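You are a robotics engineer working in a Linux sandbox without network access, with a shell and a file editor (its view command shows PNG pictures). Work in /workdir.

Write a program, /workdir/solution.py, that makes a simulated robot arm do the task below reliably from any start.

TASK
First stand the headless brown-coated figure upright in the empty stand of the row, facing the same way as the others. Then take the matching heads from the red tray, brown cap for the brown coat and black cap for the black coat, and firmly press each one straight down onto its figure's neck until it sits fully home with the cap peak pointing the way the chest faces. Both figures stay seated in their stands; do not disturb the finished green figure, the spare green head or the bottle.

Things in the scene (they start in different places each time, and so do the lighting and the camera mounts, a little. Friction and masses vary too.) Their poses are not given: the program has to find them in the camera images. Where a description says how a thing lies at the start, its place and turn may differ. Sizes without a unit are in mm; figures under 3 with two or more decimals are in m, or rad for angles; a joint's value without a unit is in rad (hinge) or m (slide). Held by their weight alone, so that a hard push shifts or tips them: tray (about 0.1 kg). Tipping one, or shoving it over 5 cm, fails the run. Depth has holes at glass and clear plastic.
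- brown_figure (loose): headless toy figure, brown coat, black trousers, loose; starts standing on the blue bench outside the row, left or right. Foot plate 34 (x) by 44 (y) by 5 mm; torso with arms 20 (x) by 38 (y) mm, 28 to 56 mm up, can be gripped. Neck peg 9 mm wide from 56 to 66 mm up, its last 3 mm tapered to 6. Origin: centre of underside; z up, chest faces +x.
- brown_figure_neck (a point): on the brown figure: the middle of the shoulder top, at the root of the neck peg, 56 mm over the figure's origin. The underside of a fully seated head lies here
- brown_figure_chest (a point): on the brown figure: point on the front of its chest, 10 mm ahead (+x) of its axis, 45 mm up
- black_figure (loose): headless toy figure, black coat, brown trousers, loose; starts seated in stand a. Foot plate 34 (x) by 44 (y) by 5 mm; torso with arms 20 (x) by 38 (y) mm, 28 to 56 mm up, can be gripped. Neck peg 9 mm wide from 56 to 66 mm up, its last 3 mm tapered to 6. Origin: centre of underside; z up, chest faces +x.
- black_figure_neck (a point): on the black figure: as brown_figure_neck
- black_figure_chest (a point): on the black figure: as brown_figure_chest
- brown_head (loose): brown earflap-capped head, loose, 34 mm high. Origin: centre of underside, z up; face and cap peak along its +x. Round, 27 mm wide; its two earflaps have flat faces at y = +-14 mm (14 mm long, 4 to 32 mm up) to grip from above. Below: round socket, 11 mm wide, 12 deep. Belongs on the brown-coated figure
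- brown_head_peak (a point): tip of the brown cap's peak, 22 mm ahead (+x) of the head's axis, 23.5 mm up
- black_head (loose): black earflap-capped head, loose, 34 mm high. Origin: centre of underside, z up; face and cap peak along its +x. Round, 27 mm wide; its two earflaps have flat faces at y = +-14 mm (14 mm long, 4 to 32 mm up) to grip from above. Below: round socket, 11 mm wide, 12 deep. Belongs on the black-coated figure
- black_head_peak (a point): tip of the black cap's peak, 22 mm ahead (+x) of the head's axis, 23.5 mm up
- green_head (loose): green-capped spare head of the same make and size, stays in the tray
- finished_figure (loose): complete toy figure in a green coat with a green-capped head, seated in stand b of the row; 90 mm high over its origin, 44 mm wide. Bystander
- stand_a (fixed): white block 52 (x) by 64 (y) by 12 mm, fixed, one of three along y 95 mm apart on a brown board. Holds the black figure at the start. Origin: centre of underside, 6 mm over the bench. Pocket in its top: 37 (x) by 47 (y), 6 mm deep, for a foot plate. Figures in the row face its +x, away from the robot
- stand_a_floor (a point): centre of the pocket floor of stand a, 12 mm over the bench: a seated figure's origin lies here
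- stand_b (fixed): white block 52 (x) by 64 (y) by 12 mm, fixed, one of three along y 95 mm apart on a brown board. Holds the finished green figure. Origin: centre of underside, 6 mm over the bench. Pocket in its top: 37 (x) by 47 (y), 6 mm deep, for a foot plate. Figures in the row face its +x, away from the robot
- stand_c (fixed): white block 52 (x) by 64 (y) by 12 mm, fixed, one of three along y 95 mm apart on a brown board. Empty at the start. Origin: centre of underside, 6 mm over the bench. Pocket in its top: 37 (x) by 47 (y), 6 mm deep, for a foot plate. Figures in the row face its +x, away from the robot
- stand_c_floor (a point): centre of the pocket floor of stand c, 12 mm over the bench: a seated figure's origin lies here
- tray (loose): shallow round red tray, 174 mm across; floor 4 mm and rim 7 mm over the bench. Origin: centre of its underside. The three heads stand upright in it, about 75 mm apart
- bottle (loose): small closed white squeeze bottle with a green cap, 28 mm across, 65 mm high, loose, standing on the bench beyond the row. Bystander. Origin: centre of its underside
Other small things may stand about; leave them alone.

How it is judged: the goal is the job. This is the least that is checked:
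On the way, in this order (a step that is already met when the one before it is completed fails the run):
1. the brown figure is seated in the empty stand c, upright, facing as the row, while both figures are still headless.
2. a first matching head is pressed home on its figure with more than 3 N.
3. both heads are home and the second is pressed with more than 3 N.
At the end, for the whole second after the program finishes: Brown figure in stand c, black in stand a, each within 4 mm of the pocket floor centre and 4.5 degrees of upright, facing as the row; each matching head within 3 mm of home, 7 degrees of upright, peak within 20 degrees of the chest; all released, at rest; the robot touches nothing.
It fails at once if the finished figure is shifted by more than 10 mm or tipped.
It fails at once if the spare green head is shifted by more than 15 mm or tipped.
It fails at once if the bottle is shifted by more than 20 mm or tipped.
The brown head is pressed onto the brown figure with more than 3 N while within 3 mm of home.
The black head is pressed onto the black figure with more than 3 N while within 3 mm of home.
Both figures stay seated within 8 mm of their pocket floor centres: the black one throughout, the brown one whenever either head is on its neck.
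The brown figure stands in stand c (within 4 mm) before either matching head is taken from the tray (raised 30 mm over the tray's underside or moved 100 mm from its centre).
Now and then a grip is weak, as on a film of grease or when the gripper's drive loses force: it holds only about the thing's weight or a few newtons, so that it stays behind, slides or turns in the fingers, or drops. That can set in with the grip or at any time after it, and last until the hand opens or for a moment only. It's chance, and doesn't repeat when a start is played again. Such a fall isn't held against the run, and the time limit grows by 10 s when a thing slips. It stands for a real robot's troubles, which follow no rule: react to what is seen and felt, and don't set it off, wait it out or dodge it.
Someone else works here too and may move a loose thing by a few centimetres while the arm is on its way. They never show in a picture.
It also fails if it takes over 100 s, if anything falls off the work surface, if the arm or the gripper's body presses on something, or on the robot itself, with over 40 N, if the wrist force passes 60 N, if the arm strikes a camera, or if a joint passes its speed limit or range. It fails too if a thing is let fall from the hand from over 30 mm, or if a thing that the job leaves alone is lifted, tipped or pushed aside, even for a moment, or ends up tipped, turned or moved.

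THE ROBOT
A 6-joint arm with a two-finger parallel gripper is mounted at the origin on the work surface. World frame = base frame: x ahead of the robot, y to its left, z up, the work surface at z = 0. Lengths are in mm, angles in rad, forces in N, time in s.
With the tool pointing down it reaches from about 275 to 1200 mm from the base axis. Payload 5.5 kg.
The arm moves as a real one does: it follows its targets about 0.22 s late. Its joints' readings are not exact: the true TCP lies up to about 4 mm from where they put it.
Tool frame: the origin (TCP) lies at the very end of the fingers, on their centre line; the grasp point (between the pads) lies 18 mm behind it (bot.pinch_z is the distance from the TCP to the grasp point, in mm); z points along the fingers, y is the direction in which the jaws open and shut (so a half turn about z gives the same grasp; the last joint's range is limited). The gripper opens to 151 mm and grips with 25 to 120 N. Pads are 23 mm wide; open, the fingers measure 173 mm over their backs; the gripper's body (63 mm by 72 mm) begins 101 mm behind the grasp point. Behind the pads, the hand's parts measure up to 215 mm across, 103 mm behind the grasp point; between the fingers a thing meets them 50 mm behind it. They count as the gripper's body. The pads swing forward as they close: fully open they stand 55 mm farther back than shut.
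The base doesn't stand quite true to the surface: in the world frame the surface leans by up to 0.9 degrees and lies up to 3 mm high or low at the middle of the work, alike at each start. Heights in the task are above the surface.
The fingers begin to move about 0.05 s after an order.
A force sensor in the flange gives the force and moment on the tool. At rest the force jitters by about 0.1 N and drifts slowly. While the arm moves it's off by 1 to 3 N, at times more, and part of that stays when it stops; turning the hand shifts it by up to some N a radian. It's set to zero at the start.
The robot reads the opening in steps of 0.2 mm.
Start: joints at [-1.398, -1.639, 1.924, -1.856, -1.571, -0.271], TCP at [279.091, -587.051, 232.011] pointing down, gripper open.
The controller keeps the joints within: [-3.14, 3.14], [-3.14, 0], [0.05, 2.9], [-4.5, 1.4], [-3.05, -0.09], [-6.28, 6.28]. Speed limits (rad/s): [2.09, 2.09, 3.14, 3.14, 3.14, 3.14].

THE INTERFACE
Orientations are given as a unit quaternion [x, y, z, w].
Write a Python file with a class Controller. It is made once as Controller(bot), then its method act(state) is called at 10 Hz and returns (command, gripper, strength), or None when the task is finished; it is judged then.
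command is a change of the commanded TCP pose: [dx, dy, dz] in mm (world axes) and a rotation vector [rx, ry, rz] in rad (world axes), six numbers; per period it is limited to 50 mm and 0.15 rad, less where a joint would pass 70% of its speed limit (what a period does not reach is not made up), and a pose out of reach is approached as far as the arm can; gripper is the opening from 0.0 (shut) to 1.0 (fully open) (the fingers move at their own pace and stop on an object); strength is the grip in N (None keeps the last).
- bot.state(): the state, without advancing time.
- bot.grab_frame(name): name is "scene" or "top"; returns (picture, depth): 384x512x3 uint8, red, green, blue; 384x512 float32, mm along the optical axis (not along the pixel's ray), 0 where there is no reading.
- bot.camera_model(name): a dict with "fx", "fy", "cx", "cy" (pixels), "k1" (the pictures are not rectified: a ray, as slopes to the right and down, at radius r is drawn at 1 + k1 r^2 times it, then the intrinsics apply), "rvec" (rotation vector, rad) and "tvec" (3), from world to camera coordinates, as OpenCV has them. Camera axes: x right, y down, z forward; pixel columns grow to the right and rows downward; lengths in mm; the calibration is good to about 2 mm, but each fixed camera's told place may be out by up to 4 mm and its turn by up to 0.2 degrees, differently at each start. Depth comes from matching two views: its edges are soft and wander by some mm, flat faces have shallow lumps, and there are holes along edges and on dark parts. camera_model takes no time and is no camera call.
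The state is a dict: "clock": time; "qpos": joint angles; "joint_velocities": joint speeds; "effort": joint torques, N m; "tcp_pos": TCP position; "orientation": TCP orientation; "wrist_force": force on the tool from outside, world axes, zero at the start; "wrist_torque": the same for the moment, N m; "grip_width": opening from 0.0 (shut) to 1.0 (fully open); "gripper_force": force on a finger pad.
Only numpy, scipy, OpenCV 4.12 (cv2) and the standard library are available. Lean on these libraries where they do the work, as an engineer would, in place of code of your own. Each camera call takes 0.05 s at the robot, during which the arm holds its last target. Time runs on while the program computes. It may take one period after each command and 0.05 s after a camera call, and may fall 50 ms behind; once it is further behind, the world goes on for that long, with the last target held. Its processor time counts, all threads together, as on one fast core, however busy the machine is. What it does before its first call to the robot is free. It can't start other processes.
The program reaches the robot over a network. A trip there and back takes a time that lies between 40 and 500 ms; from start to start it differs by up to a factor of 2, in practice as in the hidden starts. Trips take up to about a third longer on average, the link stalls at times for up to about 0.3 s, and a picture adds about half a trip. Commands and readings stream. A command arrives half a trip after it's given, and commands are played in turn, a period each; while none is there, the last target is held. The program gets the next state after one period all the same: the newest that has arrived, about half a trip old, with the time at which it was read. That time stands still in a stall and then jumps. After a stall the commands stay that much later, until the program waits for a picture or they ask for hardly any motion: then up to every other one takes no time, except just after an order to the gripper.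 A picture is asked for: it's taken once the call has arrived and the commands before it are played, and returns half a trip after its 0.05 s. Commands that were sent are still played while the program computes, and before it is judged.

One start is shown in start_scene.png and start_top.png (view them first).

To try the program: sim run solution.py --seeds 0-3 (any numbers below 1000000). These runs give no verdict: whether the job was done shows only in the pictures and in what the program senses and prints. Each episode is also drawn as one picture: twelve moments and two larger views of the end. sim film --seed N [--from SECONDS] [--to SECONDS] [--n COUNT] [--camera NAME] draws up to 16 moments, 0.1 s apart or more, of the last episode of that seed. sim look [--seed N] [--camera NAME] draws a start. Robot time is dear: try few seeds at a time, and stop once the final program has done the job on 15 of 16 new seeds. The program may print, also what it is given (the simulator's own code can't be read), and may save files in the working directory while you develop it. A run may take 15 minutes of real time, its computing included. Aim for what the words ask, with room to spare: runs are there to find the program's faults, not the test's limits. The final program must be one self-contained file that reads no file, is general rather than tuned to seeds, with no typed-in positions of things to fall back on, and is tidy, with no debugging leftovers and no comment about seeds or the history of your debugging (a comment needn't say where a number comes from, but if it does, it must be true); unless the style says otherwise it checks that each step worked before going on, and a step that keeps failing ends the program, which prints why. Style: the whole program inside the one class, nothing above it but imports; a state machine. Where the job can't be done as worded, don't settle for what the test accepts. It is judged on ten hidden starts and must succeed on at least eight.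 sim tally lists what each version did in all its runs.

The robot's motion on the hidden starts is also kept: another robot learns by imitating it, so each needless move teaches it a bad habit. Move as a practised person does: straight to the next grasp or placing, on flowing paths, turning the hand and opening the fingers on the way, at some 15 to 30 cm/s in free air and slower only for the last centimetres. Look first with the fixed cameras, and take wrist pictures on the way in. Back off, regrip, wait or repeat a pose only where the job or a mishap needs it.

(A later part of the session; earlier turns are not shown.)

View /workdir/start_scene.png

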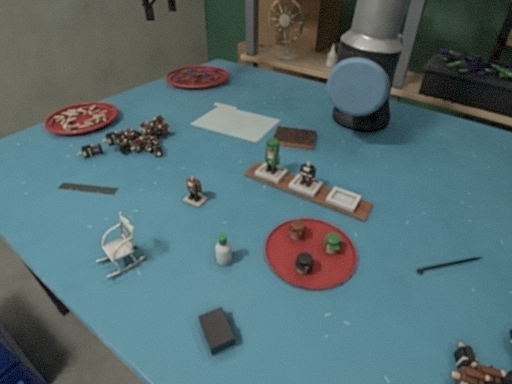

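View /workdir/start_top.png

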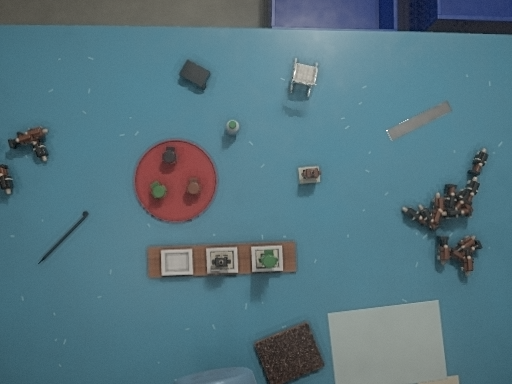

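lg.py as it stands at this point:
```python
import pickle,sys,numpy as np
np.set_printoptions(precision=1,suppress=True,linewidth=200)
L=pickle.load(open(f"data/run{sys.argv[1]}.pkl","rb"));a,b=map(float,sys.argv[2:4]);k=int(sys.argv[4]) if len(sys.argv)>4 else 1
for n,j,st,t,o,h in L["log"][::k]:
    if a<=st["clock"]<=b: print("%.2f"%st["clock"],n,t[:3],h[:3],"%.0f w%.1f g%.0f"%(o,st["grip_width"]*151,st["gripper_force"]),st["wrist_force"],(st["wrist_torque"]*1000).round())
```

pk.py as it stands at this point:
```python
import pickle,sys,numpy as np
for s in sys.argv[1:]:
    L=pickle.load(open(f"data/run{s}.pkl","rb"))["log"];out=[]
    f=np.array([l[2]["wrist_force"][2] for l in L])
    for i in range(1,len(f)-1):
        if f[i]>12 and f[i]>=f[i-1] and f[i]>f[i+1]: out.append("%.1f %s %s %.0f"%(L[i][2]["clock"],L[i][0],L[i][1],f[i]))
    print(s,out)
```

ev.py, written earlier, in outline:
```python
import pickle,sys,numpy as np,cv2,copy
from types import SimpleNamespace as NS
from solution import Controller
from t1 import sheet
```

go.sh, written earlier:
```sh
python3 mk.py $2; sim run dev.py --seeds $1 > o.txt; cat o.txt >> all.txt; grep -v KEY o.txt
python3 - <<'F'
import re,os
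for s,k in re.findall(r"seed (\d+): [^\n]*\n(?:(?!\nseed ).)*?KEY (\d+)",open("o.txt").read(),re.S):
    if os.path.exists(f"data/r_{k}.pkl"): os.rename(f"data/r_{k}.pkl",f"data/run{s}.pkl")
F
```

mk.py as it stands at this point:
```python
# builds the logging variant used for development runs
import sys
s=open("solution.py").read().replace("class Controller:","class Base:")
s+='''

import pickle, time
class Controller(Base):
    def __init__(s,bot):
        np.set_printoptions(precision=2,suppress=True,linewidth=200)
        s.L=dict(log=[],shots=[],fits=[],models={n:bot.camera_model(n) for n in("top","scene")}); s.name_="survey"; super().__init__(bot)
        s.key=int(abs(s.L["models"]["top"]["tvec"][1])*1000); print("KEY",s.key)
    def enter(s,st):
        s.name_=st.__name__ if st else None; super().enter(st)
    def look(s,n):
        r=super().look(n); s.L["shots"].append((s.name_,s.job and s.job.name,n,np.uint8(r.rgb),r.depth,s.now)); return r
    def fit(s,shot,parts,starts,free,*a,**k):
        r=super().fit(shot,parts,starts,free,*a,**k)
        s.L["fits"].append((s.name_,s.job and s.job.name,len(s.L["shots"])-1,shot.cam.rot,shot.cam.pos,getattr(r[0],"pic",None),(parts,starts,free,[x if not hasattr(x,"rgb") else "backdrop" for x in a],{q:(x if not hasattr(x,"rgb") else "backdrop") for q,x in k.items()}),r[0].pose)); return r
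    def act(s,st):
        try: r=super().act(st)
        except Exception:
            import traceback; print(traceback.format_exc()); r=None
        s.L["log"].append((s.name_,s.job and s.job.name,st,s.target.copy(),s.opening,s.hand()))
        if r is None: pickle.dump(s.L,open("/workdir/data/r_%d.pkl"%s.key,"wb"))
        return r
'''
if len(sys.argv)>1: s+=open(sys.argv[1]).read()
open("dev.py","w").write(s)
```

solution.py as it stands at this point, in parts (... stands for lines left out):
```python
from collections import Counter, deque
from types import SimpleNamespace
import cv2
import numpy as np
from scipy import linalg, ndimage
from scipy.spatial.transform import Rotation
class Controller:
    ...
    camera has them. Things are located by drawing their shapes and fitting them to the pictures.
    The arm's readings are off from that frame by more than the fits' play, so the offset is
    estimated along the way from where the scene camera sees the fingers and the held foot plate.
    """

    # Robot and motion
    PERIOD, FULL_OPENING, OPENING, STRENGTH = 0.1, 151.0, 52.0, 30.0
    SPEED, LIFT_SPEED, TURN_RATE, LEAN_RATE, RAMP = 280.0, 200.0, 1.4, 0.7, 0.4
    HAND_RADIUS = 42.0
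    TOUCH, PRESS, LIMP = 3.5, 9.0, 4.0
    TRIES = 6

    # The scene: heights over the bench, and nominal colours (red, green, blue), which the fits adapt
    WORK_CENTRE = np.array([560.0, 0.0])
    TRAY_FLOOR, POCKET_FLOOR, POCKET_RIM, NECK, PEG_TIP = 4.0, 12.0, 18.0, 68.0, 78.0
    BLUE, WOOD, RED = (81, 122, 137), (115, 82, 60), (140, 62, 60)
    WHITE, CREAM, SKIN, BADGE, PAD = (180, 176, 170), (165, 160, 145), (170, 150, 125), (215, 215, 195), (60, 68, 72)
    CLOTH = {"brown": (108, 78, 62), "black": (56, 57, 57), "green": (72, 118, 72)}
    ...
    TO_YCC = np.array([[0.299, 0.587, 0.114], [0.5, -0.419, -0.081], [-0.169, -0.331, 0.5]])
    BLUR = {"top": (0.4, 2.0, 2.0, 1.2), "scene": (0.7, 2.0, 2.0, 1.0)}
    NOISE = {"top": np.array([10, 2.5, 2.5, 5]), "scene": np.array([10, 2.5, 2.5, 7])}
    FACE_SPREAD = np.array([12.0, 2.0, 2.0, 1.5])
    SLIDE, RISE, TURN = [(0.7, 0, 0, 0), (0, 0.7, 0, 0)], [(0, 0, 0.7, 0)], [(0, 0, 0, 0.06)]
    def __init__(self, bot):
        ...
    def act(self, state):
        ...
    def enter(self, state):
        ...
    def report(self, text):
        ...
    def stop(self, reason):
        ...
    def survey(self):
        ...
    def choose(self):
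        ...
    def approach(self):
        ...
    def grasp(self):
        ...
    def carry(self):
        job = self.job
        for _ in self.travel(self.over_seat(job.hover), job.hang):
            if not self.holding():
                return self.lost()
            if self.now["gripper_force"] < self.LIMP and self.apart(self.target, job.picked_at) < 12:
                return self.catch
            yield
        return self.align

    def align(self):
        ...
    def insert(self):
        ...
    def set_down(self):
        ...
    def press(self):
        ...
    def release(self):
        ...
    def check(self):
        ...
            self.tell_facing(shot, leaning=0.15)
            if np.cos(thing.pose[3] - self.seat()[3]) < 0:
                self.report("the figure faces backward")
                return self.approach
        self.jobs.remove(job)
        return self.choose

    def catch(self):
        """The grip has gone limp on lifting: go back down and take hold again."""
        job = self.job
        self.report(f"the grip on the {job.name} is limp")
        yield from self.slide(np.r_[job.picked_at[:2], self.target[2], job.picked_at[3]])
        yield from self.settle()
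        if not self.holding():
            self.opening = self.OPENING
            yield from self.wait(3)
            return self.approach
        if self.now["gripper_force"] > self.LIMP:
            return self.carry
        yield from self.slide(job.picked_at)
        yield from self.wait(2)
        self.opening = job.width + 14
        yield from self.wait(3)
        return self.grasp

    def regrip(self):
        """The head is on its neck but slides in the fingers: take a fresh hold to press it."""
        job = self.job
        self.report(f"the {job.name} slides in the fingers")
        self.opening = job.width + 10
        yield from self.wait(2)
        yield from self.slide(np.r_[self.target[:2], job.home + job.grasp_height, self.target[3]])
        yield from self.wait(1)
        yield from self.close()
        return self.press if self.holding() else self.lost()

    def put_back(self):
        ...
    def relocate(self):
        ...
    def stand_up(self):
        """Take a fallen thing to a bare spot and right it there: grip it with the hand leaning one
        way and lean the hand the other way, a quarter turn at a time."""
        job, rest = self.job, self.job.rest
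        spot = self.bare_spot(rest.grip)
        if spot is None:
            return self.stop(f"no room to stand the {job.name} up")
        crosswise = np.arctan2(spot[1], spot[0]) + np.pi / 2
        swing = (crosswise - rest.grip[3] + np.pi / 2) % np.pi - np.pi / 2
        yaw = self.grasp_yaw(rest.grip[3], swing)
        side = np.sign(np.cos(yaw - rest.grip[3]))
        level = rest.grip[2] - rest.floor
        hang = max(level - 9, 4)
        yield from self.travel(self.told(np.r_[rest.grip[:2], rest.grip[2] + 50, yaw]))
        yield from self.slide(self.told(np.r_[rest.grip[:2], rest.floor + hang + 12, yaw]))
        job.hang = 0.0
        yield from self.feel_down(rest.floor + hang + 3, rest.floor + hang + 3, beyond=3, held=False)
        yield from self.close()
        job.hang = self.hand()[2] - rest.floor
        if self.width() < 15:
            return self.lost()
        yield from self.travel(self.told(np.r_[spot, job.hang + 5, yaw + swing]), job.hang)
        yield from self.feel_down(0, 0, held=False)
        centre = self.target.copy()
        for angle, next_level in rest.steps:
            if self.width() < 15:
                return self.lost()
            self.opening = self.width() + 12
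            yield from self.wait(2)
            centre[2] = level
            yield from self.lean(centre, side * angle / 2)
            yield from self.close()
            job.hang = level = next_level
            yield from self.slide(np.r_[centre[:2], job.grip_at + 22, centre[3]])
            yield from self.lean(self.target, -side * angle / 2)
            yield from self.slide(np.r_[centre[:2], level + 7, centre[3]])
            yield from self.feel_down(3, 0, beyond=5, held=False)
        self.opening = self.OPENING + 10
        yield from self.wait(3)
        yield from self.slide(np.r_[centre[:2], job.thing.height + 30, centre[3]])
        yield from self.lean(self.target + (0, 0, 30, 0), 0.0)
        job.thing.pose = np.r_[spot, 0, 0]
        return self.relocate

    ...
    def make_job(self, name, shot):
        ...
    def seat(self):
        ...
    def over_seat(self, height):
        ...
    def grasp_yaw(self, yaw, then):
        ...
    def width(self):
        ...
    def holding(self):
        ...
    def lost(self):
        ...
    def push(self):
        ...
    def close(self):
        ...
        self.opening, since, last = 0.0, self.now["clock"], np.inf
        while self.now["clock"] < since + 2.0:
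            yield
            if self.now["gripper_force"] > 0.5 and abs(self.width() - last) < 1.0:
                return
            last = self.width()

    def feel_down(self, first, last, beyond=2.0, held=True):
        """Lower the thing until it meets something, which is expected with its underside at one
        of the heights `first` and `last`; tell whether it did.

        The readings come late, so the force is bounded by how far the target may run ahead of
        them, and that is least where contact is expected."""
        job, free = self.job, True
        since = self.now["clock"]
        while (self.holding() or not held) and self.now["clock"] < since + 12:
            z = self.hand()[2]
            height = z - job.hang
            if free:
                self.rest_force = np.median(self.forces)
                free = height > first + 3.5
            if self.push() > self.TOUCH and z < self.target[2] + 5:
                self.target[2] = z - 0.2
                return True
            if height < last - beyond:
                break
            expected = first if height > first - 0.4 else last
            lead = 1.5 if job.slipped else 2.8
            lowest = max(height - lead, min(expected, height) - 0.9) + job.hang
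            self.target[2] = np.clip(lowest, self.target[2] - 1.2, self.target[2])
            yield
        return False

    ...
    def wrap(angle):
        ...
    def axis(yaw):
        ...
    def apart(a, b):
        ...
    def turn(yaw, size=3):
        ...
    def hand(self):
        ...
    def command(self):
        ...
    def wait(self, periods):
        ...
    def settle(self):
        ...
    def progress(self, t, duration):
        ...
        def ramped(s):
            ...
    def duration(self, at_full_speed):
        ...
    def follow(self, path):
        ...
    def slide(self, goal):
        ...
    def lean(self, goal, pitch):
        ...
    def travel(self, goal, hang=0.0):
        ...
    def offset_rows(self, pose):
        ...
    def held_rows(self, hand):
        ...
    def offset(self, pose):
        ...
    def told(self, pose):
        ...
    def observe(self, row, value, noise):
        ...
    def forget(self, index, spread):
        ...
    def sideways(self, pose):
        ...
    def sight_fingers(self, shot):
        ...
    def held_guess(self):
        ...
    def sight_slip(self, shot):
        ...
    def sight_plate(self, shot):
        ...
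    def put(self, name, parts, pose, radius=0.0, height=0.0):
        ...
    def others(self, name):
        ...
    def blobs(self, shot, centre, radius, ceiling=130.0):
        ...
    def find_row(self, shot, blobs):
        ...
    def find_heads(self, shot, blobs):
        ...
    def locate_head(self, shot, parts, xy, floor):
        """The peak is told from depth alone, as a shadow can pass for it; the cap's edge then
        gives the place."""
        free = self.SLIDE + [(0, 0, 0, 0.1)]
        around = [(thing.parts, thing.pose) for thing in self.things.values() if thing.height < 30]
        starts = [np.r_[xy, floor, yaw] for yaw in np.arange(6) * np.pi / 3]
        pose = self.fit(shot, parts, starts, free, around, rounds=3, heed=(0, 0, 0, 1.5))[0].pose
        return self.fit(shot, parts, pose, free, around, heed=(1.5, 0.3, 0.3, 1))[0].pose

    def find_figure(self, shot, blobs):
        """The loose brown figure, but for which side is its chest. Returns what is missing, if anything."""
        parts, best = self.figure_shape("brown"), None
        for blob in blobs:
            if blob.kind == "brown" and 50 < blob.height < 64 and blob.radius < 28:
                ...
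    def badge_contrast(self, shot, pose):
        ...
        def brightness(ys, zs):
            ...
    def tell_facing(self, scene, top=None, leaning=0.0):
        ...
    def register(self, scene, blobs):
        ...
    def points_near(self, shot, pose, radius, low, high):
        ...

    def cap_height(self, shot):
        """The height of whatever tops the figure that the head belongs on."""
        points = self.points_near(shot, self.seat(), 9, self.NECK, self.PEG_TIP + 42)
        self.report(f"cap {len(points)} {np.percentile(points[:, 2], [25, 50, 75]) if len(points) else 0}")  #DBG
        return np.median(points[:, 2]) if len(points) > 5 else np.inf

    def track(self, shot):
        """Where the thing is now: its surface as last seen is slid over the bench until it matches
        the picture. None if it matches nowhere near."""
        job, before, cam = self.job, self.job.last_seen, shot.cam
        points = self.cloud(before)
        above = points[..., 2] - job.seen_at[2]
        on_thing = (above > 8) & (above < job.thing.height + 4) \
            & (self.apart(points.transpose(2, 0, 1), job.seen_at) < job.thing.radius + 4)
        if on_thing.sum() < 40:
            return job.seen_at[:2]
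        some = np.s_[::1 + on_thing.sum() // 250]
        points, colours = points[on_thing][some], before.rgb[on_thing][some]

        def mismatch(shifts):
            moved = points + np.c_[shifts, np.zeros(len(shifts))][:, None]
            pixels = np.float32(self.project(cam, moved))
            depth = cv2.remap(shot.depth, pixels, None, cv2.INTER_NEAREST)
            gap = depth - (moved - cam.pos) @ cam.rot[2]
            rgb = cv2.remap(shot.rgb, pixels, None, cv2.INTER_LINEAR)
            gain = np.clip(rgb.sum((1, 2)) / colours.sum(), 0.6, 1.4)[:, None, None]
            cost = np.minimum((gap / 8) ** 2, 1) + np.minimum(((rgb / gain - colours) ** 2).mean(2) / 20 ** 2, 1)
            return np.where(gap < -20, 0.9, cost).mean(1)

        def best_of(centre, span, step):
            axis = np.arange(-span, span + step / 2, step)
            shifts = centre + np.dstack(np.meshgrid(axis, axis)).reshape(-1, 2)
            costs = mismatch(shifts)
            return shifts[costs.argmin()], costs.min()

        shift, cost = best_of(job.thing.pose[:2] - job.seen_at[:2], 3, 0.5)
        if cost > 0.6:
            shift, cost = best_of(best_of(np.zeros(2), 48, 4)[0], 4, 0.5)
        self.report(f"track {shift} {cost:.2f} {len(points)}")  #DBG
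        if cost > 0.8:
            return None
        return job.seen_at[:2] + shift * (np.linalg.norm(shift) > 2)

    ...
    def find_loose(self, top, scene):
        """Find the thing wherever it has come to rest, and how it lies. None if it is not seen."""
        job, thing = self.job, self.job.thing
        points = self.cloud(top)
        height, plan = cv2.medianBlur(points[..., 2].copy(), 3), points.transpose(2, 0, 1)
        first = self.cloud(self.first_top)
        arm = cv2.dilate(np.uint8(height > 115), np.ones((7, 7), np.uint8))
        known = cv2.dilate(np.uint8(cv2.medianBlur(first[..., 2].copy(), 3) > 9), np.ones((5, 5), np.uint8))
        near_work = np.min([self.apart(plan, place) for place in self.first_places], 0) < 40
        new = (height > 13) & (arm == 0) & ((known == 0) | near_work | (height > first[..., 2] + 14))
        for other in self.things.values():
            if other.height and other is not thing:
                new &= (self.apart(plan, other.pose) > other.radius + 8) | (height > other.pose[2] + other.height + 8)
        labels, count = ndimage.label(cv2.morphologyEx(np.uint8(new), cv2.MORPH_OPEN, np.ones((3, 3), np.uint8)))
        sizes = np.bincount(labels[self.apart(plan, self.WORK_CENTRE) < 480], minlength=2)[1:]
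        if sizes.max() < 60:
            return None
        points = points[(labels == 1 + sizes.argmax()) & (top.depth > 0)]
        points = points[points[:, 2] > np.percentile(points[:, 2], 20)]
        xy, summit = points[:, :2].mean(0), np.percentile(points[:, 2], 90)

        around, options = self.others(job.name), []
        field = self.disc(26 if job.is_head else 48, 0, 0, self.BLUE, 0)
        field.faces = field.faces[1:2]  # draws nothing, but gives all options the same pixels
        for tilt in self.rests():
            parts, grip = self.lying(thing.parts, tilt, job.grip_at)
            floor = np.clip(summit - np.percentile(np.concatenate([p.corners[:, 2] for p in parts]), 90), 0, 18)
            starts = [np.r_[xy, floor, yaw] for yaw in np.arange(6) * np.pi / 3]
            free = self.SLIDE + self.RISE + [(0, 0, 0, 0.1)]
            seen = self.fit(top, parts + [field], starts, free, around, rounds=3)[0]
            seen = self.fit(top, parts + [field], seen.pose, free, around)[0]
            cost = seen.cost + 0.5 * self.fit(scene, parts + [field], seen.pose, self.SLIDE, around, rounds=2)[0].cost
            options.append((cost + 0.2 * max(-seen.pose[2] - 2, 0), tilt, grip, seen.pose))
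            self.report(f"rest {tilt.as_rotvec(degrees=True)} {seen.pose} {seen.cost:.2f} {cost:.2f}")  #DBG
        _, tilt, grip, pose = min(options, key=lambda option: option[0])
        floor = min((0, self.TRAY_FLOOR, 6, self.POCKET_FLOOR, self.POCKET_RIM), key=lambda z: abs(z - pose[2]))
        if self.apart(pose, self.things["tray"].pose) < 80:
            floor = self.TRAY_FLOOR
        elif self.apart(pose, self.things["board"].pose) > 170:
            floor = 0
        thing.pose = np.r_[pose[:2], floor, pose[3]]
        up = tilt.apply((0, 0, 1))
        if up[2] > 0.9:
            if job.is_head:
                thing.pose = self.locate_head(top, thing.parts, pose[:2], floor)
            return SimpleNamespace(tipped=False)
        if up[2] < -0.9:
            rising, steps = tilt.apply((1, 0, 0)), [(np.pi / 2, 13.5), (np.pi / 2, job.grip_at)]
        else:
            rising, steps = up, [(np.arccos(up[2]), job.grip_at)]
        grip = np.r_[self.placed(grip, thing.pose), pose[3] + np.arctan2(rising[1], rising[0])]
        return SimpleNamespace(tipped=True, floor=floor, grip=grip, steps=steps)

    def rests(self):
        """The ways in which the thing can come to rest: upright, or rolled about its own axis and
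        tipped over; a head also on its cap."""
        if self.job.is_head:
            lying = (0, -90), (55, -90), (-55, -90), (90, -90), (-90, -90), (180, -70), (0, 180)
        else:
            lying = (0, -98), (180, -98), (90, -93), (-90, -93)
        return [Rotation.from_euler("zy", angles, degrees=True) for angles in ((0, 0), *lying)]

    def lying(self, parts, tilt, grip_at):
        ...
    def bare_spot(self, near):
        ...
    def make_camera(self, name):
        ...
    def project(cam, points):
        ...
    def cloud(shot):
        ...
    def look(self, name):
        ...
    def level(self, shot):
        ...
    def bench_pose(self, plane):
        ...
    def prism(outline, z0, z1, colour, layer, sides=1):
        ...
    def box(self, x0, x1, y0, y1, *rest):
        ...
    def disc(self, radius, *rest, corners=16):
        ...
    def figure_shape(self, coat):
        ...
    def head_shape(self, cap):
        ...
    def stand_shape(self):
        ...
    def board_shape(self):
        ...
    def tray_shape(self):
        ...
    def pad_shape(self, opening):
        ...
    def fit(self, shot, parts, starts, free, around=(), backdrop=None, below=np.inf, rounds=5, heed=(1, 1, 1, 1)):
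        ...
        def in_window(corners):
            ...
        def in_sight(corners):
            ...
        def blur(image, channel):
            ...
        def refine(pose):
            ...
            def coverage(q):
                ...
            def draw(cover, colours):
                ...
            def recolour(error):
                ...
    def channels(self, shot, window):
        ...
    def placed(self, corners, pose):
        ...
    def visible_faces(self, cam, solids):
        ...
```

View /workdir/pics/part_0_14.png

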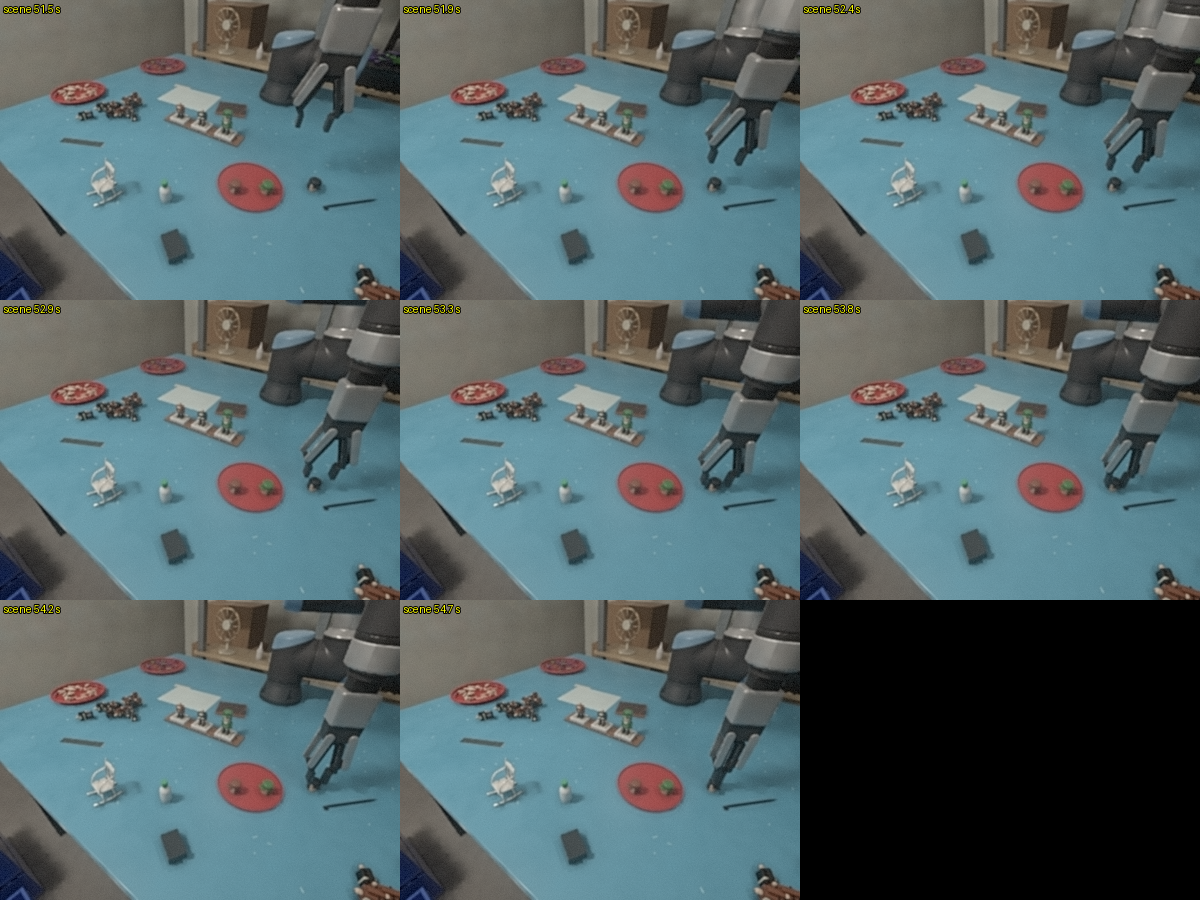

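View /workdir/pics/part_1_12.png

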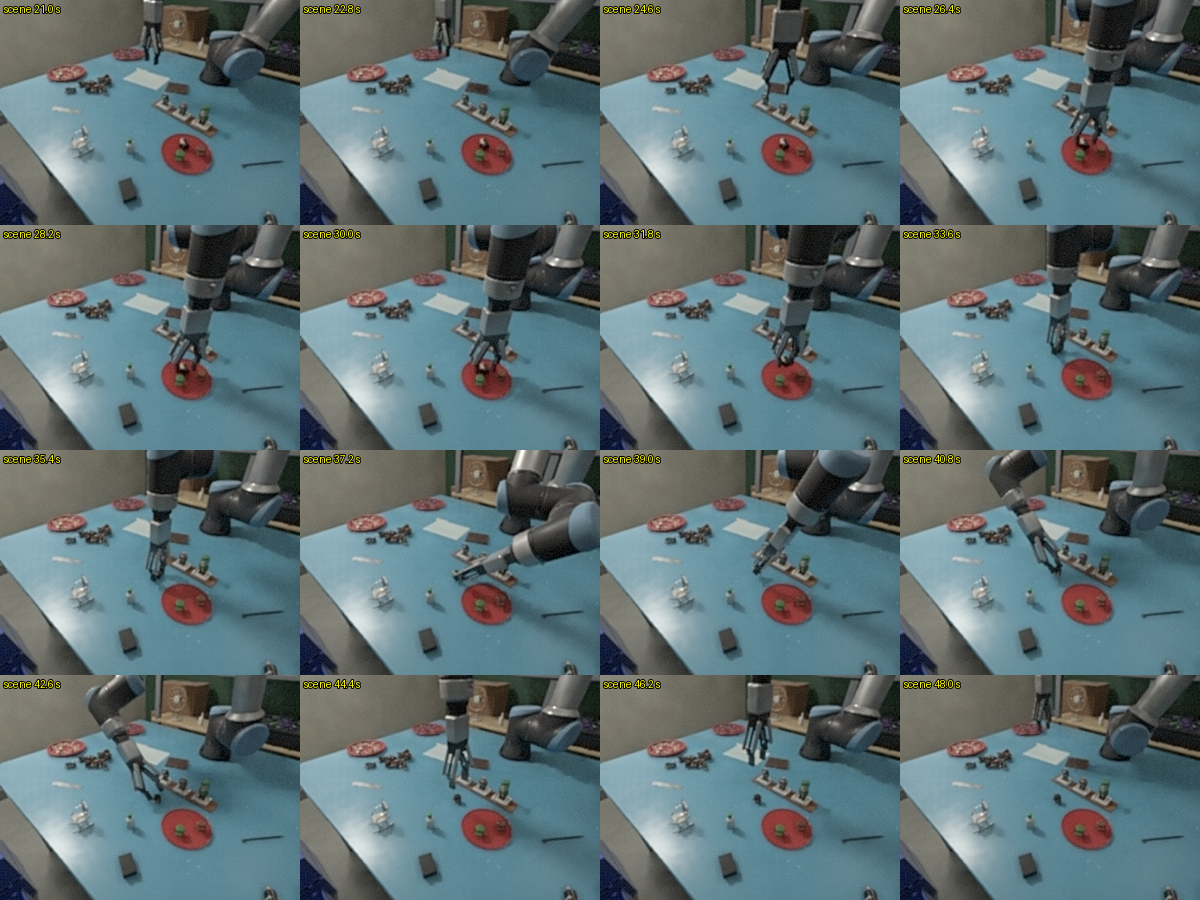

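```bash
cd /workdir; cat > ed.py <<'E'
s=open("solution.py").read()
def between(a,b,new):
    global s
    i=s.index(a);j=s.index(b,i);s=s[:i]+new+s[j:]
def rep(a,b):
    global s
    assert a in s,a
    s=s.replace(a,b)
def save(): open("solution.py","w").write(s)
E
python3 - <<'E'
exec(open("ed.py").read())
between("    def catch(self","    def regrip(self","")
rep("`catch`, ","")
rep('''self.apart(self.target, job.picked_at) < 12:
                return self.catch
''','''self.target[2] < job.picked_at[2] + 40:
                # The arm lags its target, so the thing is barely off the ground: take hold afresh.
                self.report(f"the grip on the {job.name} is limp")
                self.opening = self.OPENING
                yield from self.slide(np.r_[job.picked_at[:2], job.picked_at[2] + 45, job.picked_at[3]])
                return self.approach
''')
between("        points = self.points_near(shot, self.seat(), 9","    def track(",'''        points = self.points_near(shot, self.seat(), 9, self.PEG_TIP + 8, self.PEG_TIP + 42)
        self.report(f"cap {len(points)} {np.percentile(points[:, 2], [25, 50, 75]) if len(points) else 0}")  #DBG
        return np.percentile(points[:, 2], 60) if len(points) > 4 else np.inf

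''')
rep('"""The height of whatever tops the figure that the head belongs on."""','"""The height of the cap over the neck that the head belongs on; infinite if none is seen."""')
rep("        xy, summit = points[:, :2].mean(0), np.percentile(points[:, 2], 90)\n","        xy = points[:, :2].mean(0)\n        floor = self.floor_at(xy)\n")
between("            floor = np.clip(summit","        thing.pose = np.r_[pose[:2], floor",'''            starts = [np.r_[xy, floor, yaw] for yaw in np.arange(6) * np.pi / 3]
            free = self.SLIDE + [(0, 0, 0, 0.1)]
            seen = self.fit(top, parts + [field], starts, free, around, rounds=3)[0]
            seen = self.fit(top, parts + [field], seen.pose, free, around, rounds=4)[0]
            cost = seen.cost + 0.5 * self.fit(scene, parts + [field], seen.pose, self.SLIDE, around, rounds=2)[0].cost
            options.append((cost, tilt, grip, seen.pose))
            self.report(f"rest {tilt.as_rotvec(degrees=True)} {seen.pose} {seen.cost:.2f} {cost:.2f}")  #DBG
        _, tilt, grip, pose = min(options, key=lambda option: option[0])
''')
rep("        thing.pose = np.r_[pose[:2], floor, pose[3]]\n","        thing.pose = pose\n")
rep('''    def rests(self):''','''    def floor_at(self, xy):
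        """The height of what a loose thing at `xy` rests on."""
        def within(name, x, y):
            pose = self.things[name].pose
            return (np.abs((xy - pose[:2]) @ self.turn(pose[3], 2)) < (x, y)).all()

        if not self.job.is_head and within("brown stand", 8, 8):
            return self.POCKET_FLOOR
        if any(within(coat + " stand", 26, 32) for coat in ("brown", "black", "green")):
            return self.POCKET_RIM
        if within("board", 33, 156):
            return 6.0
        return self.TRAY_FLOOR if self.apart(xy, self.things["tray"].pose) < 87 else 0.0

    def rests(self):''')
rep("while (self.holding() or not held) and","while (not held or self.holding()) and")
rep("            lead = 1.5 if job.slipped else 2.8","            lead = 1.5 if job.slipped and held else 2.8")
rep("1.4, 0.7, 0.4","1.4, 0.9, 0.4")
between("        hang = max(level - 9, 4)","        centre = self.target.copy()",'''        tips = rest.floor + max(level - 6, 7)
        self.opening = self.OPENING + 10
        yield from self.travel(self.told(np.r_[rest.grip[:2], rest.grip[2] + 45, yaw]))
        yield from self.slide(self.told(np.r_[rest.grip[:2], tips + 3, yaw]))
        job.hang = 0.0
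        yield from self.feel_down(tips - 1, tips - 1, beyond=-2, held=False)
        yield from self.close()
        job.hang = self.hand()[2] - rest.floor
        if self.width() < 15:
            return self.lost()
        yield from self.travel(self.told(np.r_[spot, job.hang + 3, yaw + swing]), job.hang)
        yield from self.feel_down(0, 0, beyond=-0.8, held=False)
''')
rep('''            yield from self.slide(np.r_[centre[:2], level + 7, centre[3]])
            yield from self.feel_down(3, 0, beyond=5, held=False)''','''            yield from self.slide(np.r_[centre[:2], level + 6, centre[3]])
            yield from self.feel_down(0, 0, beyond=0, held=False)''')
rep("    def feel_down(self, first, last, beyond=2.0, held=True):","    def feel_down(self, first, last, beyond=2.0, held=True):")
save()
s=open("mk.py").read()
rep("        if r is None: pickle","        if r is None or 99.3<st['clock']<99.42 or st['wrist_force'][2]>45: pickle")
open("mk.py","w").write(s)
E
cat > hook1.py <<'E'

Dev=Controller
class Controller(Dev):
    def sight_plate(s,shot):
        s.L["plate"]=(s.hand(),s.target.copy(),s.job.hang,s.estimate.copy(),len(s.L["shots"])-1,s.held_guess()); Base.sight_plate(s,shot); s.L["est"]=s.estimate.copy(); s.L["pred"]=s.held_rows(s.hand())@s.estimate
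    def release(s):
        s.target[2]=s.hand()[2]+0.3; yield from s.wait(4); s.L["rel"]=s.hand(); s.L["job"]=(s.job.hang,s.job.turn)
        return (yield from Base.release(s))
    def check(s):
        yield from s.travel(np.r_[430,min(s.target[1]-130,-130),170,s.target[3]]); yield from s.wait(2)
        top=s.look("top"); t=s.job.thing
        p=s.fit(top,t.parts,s.seat(),s.SLIDE+s.TURN,s.others("brown figure"),rounds=8)[0].pose
        s.L.update(truth=p,things=s.things,bench=(s.bench_rot,s.bench_shift),cams={n:(c.rot,c.pos) for n,c in s.cameras.items()})
        print("truth",p-s.seat(),"offset",(p-s.L["rel"])[:2],"pred",s.L["pred"],"lag",s.L["plate"][0]-s.L["plate"][1])
E
bash go.sh 15-22 hook1.py | grep -v "obs\|register\|printed\|fingers\|track\|facing\|drawn\|landed"
```

```text
seed 15: ran (2.26 s, 0.49 s of it while the program computed)
  peaks (forces smoothed over 0.04 s; joint_speed as a share of its limit): {'wrist_N': 0.23, 'joint_speed': 0.02}
      0.9 s: stopped: cannot find the brown figure standing on the bench
seed 16: ran (45.12 s, 1.57 s of it while the program computed)
  peaks (forces smoothed over 0.04 s; joint_speed as a share of its limit): {'wrist_N': 59.83, 'joint_speed': 0.38}; upsets: ['brown_figure was moved 20 mm at 3.2 s']
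      4.2 s: the brown figure has been moved by 20 mm
      8.7 s: plate [-4.01 -3.21  0.    0.  ] 2.06
     10.9 s: contact True 15.54 11.0 False g38
     12.3 s: contact True 15.57 6.3 False g38
     14.5 s: contact True 15.25 9.3 False g40
     16.3 s: contact True 15.26 6.8 False g39
     17.9 s: contact True 15.51 23.9 False g41
     19.4 s: contact True 15.56 7.1 False g39
     20.4 s: contact True 20.38 5.2 False g37
     21.1 s: contact True 21.47 8.5 False g37
     22.0 s: contact True 20.43 5.5 False g37
     22.8 s: contact True 20.46 14.4 False g38
     24.6 s: contact True 15.55 22.6 False g39
     24.8 s: the brown figure does not go in
     31.3 s: rest [0. 0. 0.] [579.67 -90.01   0.    -0.03] 0.94 1.47
     31.3 s: rest [  0. -98.   0.] [581.22 -86.56   0.     1.3 ] 2.81 4.34
     31.3 s: rest [-135.85   -0.    118.09] [578.42 -84.6    0.     1.99] 2.66 4.21
     31.3 s: rest [-71.49 -71.49  67.84] [583.43 -83.89   0.     1.27] 3.24 5.11
     31.3 s: rest [ 71.49 -71.49 -67.84] [583.64 -82.97   0.     1.23] 3.28 5.05
     38.0 s: plate [-3.58 -2.12  0.    0.  ] 2.08
     40.7 s: contact True 11.80 10.7 False g32
     41.2 s: placed [-0.28 -0.22] est [-0.54 -4.48  0.    0.   -0.    0.    0.22  0.62]
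    truth [1.05 0.28 0.   0.  ] offset [ 0.5  -4.16] pred [-0.58 -4.44] lag [ 0.02  0.04 -0.06 -0.  ]
seed 17: ran (18.84 s, 0.76 s of it while the program computed)
  peaks (forces smoothed over 0.04 s; joint_speed as a share of its limit): {'wrist_N': 16.92, 'joint_speed': 0.43}
      8.2 s: plate [-0.32  1.25  0.    0.  ] 1.95
     10.1 s: contact True 17.55 6.5 False g32
     11.5 s: contact True 17.54 4.7 False g33
     14.3 s: contact True 11.03 5.4 True g32
     14.8 s: placed [-1.   -0.18] est [-1.41  3.96  0.   -0.   -0.    0.   -0.03  0.64]
    truth [-0.99 -0.14  0.    0.04] offset [-1.4   3.97] pred [-2.63  3.13] lag [ 0.01 -0.03 -0.05 -0.  ]
seed 18: ran (20.24 s, 0.74 s of it while the program computed)
  peaks (forces smoothed over 0.04 s; joint_speed as a share of its limit): {'wrist_N': 14.35, 'joint_speed': 0.47}; upsets: ['brown_figure was moved 35 mm at 4.3 s']
      5.0 s: the brown figure has been moved by 35 mm
     10.5 s: plate [1.37 1.11 0.   0.  ] 1.92
     12.3 s: contact True 17.72 6.6 False g32
     13.6 s: contact True 17.68 5.5 False g32
     15.7 s: contact True 12.15 5.5 False g31
     16.2 s: placed [-1.28 -0.37] est [ 2.25  1.11 -0.    0.   -0.   -0.   -0.14  0.14]
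    truth [-0.52 -0.11  0.    0.02] offset [3.03 1.12] pred [1.4 0.6] lag [ 0.05  0.07 -0.03 -0.  ]
seed 19: ran (19.97 s, 0.74 s of it while the program computed)
  peaks (forces smoothed over 0.04 s; joint_speed as a share of its limit): {'wrist_N': 35.23, 'joint_speed': 0.48}
      9.5 s: plate [ 3.84 -3.16  0.    0.  ] 1.63
     11.3 s: contact True 17.46 5.5 False g32
     12.7 s: contact True 17.35 12.2 False g33
     15.0 s: contact True 11.77 4.9 False g33
     15.5 s: placed [-1.27 -0.43] est [ 4.65  4.51 -0.    0.    0.    0.   -3.56  0.42]
    truth [-1.99 -0.38  0.    0.09] offset [3.67 0.92] pred [3.44 0.76] lag [ 0.2   0.21 -0.03 -0.01]
seed 20: ran (15.77 s, 0.72 s of it while the program computed)
  peaks (forces smoothed over 0.04 s; joint_speed as a share of its limit): {'wrist_N': 10.86, 'joint_speed': 0.29}; upsets: ['brown_figure was moved 26 mm at 3.4 s']
      4.4 s: the brown figure has been moved by 27 mm
      8.7 s: plate [-2.   -0.11  0.    0.  ] 2.13
     11.4 s: contact True 11.70 7.3 False g32
     11.9 s: placed [0.03 0.02] est [ 1.21 -3.56  0.    0.   -0.   -0.   -0.71  0.27]
    truth [ 0.79 -0.87  0.   -0.01] offset [ 1.81 -3.6 ] pred [ 1.04 -2.75] lag [ 0.17  0.14 -0.03  0.  ]
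seed 21: ran (17.54 s, 0.82 s of it while the program computed)
  peaks (forces smoothed over 0.04 s; joint_speed as a share of its limit): {'wrist_N': 28.65, 'joint_speed': 0.37}
      7.7 s: plate [ 3.73 -2.34  0.    0.  ] 1.63
      9.5 s: contact True 17.42 5.6 False g32
     10.8 s: contact True 17.29 12.0 False g34
     12.9 s: contact True 11.69 3.6 False g32
     13.4 s: placed [-1.42 -0.42] est [ 5.81  4.17 -0.    0.   -0.    0.    7.01  0.45]
    truth [-0.92 -0.05  0.   -0.  ] offset [ 5.78 -2.57] pred [ 4.35 -3.09] lag [ 0.14 -0.13 -0.03 -0.  ]
seed 22: ran (19.5 s, 0.76 s of it while the program computed)
  peaks (forces smoothed over 0.04 s; joint_speed as a share of its limit): {'wrist_N': 33.81, 'joint_speed': 0.26}
      8.5 s: plate [-1.45 -0.56  0.    0.  ] 1.62
     10.7 s: contact True 16.86 9.6 False g33
     12.1 s: contact True 17.05 11.6 False g33
     14.9 s: contact True 11.17 6.3 False g33
     15.4 s: placed [-1.25 -0.38] est [ 1.89 -0.74  0.   -0.   -0.    0.   -0.38  0.86]
    truth [-1.54 -0.78  0.    0.01] offset [ 1.56 -0.71] pred [ 0.46 -1.17] lag [-0.04  0.    0.05  0.  ]
8 run
```

```bash
cd /workdir; python3 lg.py 16 4 11.5 2 | cut -c1-140; python3 pk.py 16 19 21 22; cat > q.py <<'E'
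from ev import *
L=pickle.load(open("data/run15.pkl","rb"))
c=Controller.__new__(Controller);c.bot=NS(camera_model=lambda n:L["models"][n]);cam=c.make_camera("top");s=NS(cam=cam,rgb=np.float32(L["shots"][0][3]),depth=L["shots"][0][4]);c.level(s)
for b in c.blobs(s,c.WORK_CENTRE,400): print(b.xy,b.height,b.kind,b.radius,len(b.points))
rows=[]
for sd in (16,19):
    L=pickle.load(open(f"data/run{sd}.pkl","rb"))
    rows.append([f[5] for f in L["fits"] if f[5] is not None and len(f[6][0])==10 and f[0]!="relocate"][1:9][-7:])
    print([(f[0],f[7].round(2).tolist()) for f in L["fits"] if len(f[6][0]) in (1,10)][:9])
sheet(rows,z=140)
E
python3 q.py; sim film --seed 16 --from 5.5 --to 11 --n 6
```

View /workdir/a.png

```text
4.01 approach [562.1 -84.   96. ] [561.1 -84.   97.9] 52 w52.0 g0 [ 2.8  2.7 -1. ] [ 168. -122.   23.]
4.39 approach [577.4 -84.8  96. ] [561.3 -84.   96.3] 52 w52.0 g0 [3.  2.6 0.3] [ 140. -102.   27.]
4.59 approach [578.2 -84.8  96. ] [566.  -84.2  96. ] 52 w52.0 g0 [ 2.7  1.7 -0.2] [129. -35.  25.]
4.95 grasp [578.1 -84.9  91.5] [577.6 -84.8  96. ] 52 w52.0 g0 [3.2 1.9 0.2] [ 140. -125.   29.]
5.16 grasp [577.9 -85.3  70.2] [578.2 -84.8  95.5] 52 w52.0 g0 [3.5 2.5 0.8] [ 144. -125.   37.]
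5.36 grasp [577.8 -85.3  44.3] [578.3 -85.1  88.1] 52 w52.0 g0 [2.9 2.4 1.5] [ 114. -118.   44.]
5.56 grasp [577.8 -85.3  31.6] [578.2 -85.4  67.7] 52 w52.0 g0 [3.6 3.  0.9] [ 134. -119.   45.]
5.76 grasp [577.8 -85.3  31. ] [577.9 -85.3  45.1] 52 w52.0 g0 [3.1 2.4 0.5] [ 131. -125.   39.]
5.96 grasp [577.8 -85.3  31. ] [577.7 -85.3  33.7] 0 w52.0 g0 [3.3 3.  0.1] [ 110. -112.   45.]
6.16 grasp [577.8 -85.3  31. ] [577.8 -85.3  31.4] 0 w26.9 g0 [3.2 2.8 0.3] [ 147. -124.   36.]
6.35 carry [577.8 -85.3  31.9] [578.2 -85.5  31.4] 0 w18.5 g32 [1.3 3.2 7.7] [332. 516.  22.]
6.55 carry [577.7 -85.3  50.2] [578.2 -85.5  31.5] 0 w18.5 g32 [2.5 2.8 5.4] [207. 121.  22.]
6.75 carry [569.6 -85.4  84.1] [577.6 -85.2  34.3] 0 w18.5 g31 [ 3.2  1.7 -2.2] [ 122. -125.   52.]
6.95 carry [548.  -85.6 100.8] [576.6 -85.3  53.4] 0 w18.5 g31 [ 4.1  1.9 -0.1] [ 137. -223.   43.]
7.16 carry [524.5 -85.8 101.4] [566.7 -85.7  83.4] 0 w18.5 g31 [ 4.4  2.8 -0.8] [ 140. -248.   50.]
7.36 carry [501.  -86.  101.4] [546.5 -85.8  98.2] 0 w18.5 g31 [3.5 1.8 0.5] [  93. -153.   34.]
7.56 carry [477.5 -86.2 101.4] [523.3 -86.  101.1] 0 w18.5 g31 [ 1.9  0.5 -0.2] [ 67. -93.  17.]
7.76 carry [453.9 -86.4 101.4] [499.8 -86.2 101.6] 0 w18.5 g31 [ 3.7 -1.2 -2.3] [ 29. -71.  13.]
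7.95 carry [432.2 -86.6 101.4] [477.2 -86.4 101.6] 0 w18.5 g31 [ 0.4 -1.2 -1.7] [ 36. -16.  -3.]
8.16 carry [423.7 -86.7 101.4] [452.8 -86.6 101.6] 0 w18.5 g31 [-0.6 -0.7 -1.1] [31. 44.  6.]
8.35 align [423.5 -86.7 101.4] [434.1 -86.7 101.6] 0 w18.5 g31 [-1.9 -0.8 -1.1] [ 26. 175.  -0.]
8.55 insert [423.7 -86.6 100.8] [423.9 -86.7 101.4] 0 w19.1 g25 [-2.2  0.2 -0.4] [ 59. 137.  22.]
8.93 insert [425.3 -84.7  88.5] [423.6 -86.7 101.3] 0 w18.2 g36 [-1.2  0.  -0.2] [55. 82. 18.]
9.13 insert [425.9 -84.   64.9] [424.1 -86.3  98.8] 0 w18.2 g36 [-2.5  0.7  0.8] [ 44. 133.  39.]
9.32 insert [425.9 -84.   52.6] [425.4 -85.   86. ] 0 w18.2 g36 [-2.5 -0.2  0.7] [70. 95. 29.]
9.53 insert [425.9 -84.   51.9] [425.9 -84.2  65.2] 0 w18.2 g36 [-1.8  0.8 -0.6] [ 43. 108.  48.]
9.73 insert [425.9 -84.   51.7] [425.8 -83.9  54.5] 0 w18.2 g36 [-2.8  0.3 -0.7] [ 58. 130.  44.]
9.93 insert [425.9 -84.   49.5] [425.8 -84.   52.3] 0 w18.2 g36 [-2.1 -0.1  0.5] [ 57. 119.  35.]
10.13 insert [425.9 -84.   48.5] [425.9 -84.   51.2] 0 w18.2 g36 [-1.8  0.6 -0.3] [ 61. 100.  24.]
10.33 insert [425.9 -84.   48.5] [425.9 -84.   49.6] 0 w18.2 g36 [-1.8  0.1 -0.3] [42. 97. 33.]
10.53 insert [425.9 -84.   47. ] [425.9 -84.   48.7] 0 w18.2 g36 [-2.   0.7 -0.5] [ 53. 100.  23.]
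10.72 insert [425.9 -84.   45.5] [425.9 -84.   48.3] 0 w18.2 g36 [-1.8  0.2  0.1] [ 55. 108.  25.]
10.93 insert [425.9 -84.   48.1] [426.2 -84.1  47. ] 0 w18.2 g38 [-3.3  2.5 10.3] [493. 592.  12.]
11.12 insert [426.7 -84.5  50.7] [426.6 -84.5  46.7] 0 w18.2 g41 [-15.3  10.6  36. ] [3564. 5668.   84.]
11.33 insert [426.7 -84.5  50.7] [426.  -84.   48.1] 0 w18.2 g36 [-1.4  1.  -1.2] [ 87. 101.  24.]
16 ['11.1 insert brown figure 36', '12.5 insert brown figure 44', '14.7 insert brown figure 50', '16.5 insert brown figure 31', '18.1 insert brown figure 51', '19.6 insert brown figure 52', '21.3 insert brown figure 24', '22.2 insert brown figure 19', '23.0 insert brown figure 34', '24.8 put_back brown figure 43', '40.9 release brown figure 22']
19 ['12.9 insert brown figure 34']
21 ['10.9 insert brown figure 28']
22 ['5.7 grasp brown figure 33', '12.3 insert brown figure 34', '15.1 release brown figure 16']
[250.3  40.2] 121.53852 black 84.86045 84
[455.5 -68.3] 101.36471 green 23.246262 293
[463.8  29.8] 69.800766 black 20.767319 211
[ 546.2 -383.4] 33.016994 black 28.25777 198
[584.9 -96.6] 38.7945 black 15.124593 127
[ 606.4 -171.5] 38.88829 green 16.505236 144
[614.6 145.7] 58.361004 black 20.098598 181
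[ 658.8 -118.5] 37.419323 brown 17.709106 155
[725.1  21.3] 61.185764 green 14.487966 145
[ 826.3 -130.1] 50.151756 pale 36.44482 428
[838.9  95.5] 27.794136 black 27.8018 175
[('survey', [429.55, -91.81, 0.0, -0.03]), ('survey', [426.37, -189.19, 12.0, -0.03]), ('survey', [579.96, 119.07, 0.0, 0.0]), ('survey', [561.27, -83.98, 0.0, -1.42]), ('survey', [560.72, -83.86, 0.0, -1.42]), ('survey', [577.81, 118.47, 0.0, 0.0]), ('survey', [558.91, -86.02, 0.0, 1.72]), ('survey', [561.24, -83.82, 0.0, 1.72]), ('align', [423.37, -92.38, 69.96, -0.03])]
[('survey', [483.29, 120.62, 0.0, -0.09]), ('survey', [474.08, 28.0, 12.0, -0.09]), ('survey', [557.16, -214.93, 0.0, 0.0]), ('survey', [592.95, 225.27, 0.0, -2.36]), ('survey', [592.15, 225.25, 0.0, -2.36]), ('survey', [555.28, -215.53, 0.0, 0.0]), ('align', [484.74, 120.82, 69.97, 6.19]), ('align', [486.29, 120.89, 69.97, 6.19]), ('check', [480.26, 123.47, 12.0, 0.01])]
picture: /workdir/pics/part_2_16.png
```

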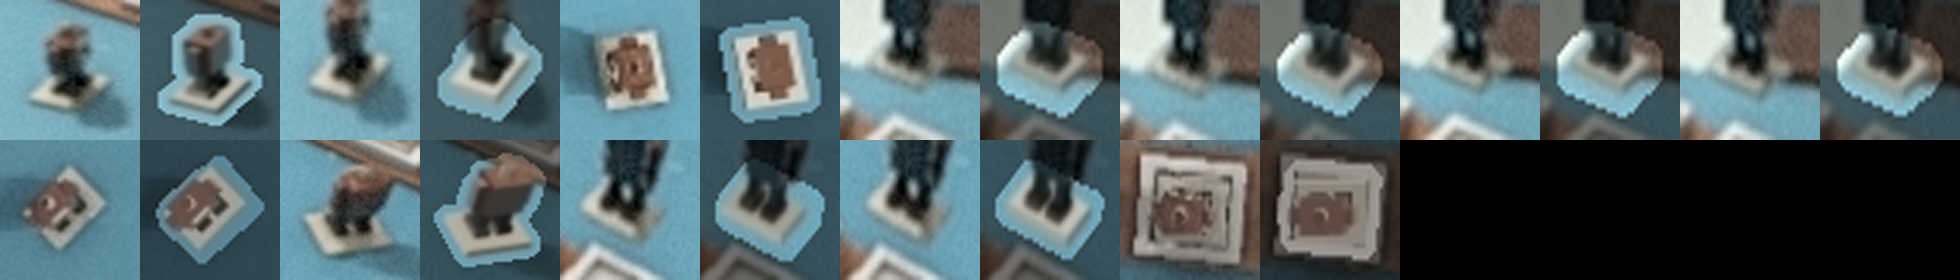

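```bash
cd /workdir; cat > q.py <<'E'
from ev import *
acc={}
for seed in list(range(16,23))+list(range(6,11)):
    c,L,S=get(seed)
    for s in S:
        if s.cam.name=="scene" and s.state in("approach","align"):
            P=c.cloud(s).reshape(-1,3);off=L["truth"][:2]-L["rel"][:2]
            Q=(P-np.r_[s.hand[:2]+off,s.hand[2]])@c.turn(s.hand[3])
            Q=Q[(abs(Q[:,0])<50)&(abs(Q[:,1])<110)&(Q[:,2]>8)&(Q[:,2]<150)]
            acc.setdefault(s.state,[]).append(Q)
for k,v in acc.items():
    Q=np.concatenate(v);print(k)
    for z in range(10,150,10):
        q=Q[(Q[:,2]>z)&(Q[:,2]<z+10)];print("  ",z,np.percentile(abs(q[:,:2]),[90,98],axis=0).T.round())
E
python3 q.py
```

```text
Traceback (most recent call last):
  File "/workdir/q.py", line 4, in <module>
    c,L,S=get(seed)
          ~~~^^^^^^
  File "/workdir/ev.py", line 13, in get
    c.now=now;S.append(NS(state=st,cam=c.cameras[n],rgb=np.float32(rgb),depth=d,hand=c.hand(),w=now["grip_width"]*151,now=now))
                                                                                     ~~~~~~^^
  File "/workdir/solution.py", line 472, in hand
    yaw = self.target[3] + self.wrap(np.arctan2(x, -y) - self.target[3])
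          ~~~~~~~~~~~^^^
TypeError: 'NoneType' object is not subscriptable
```

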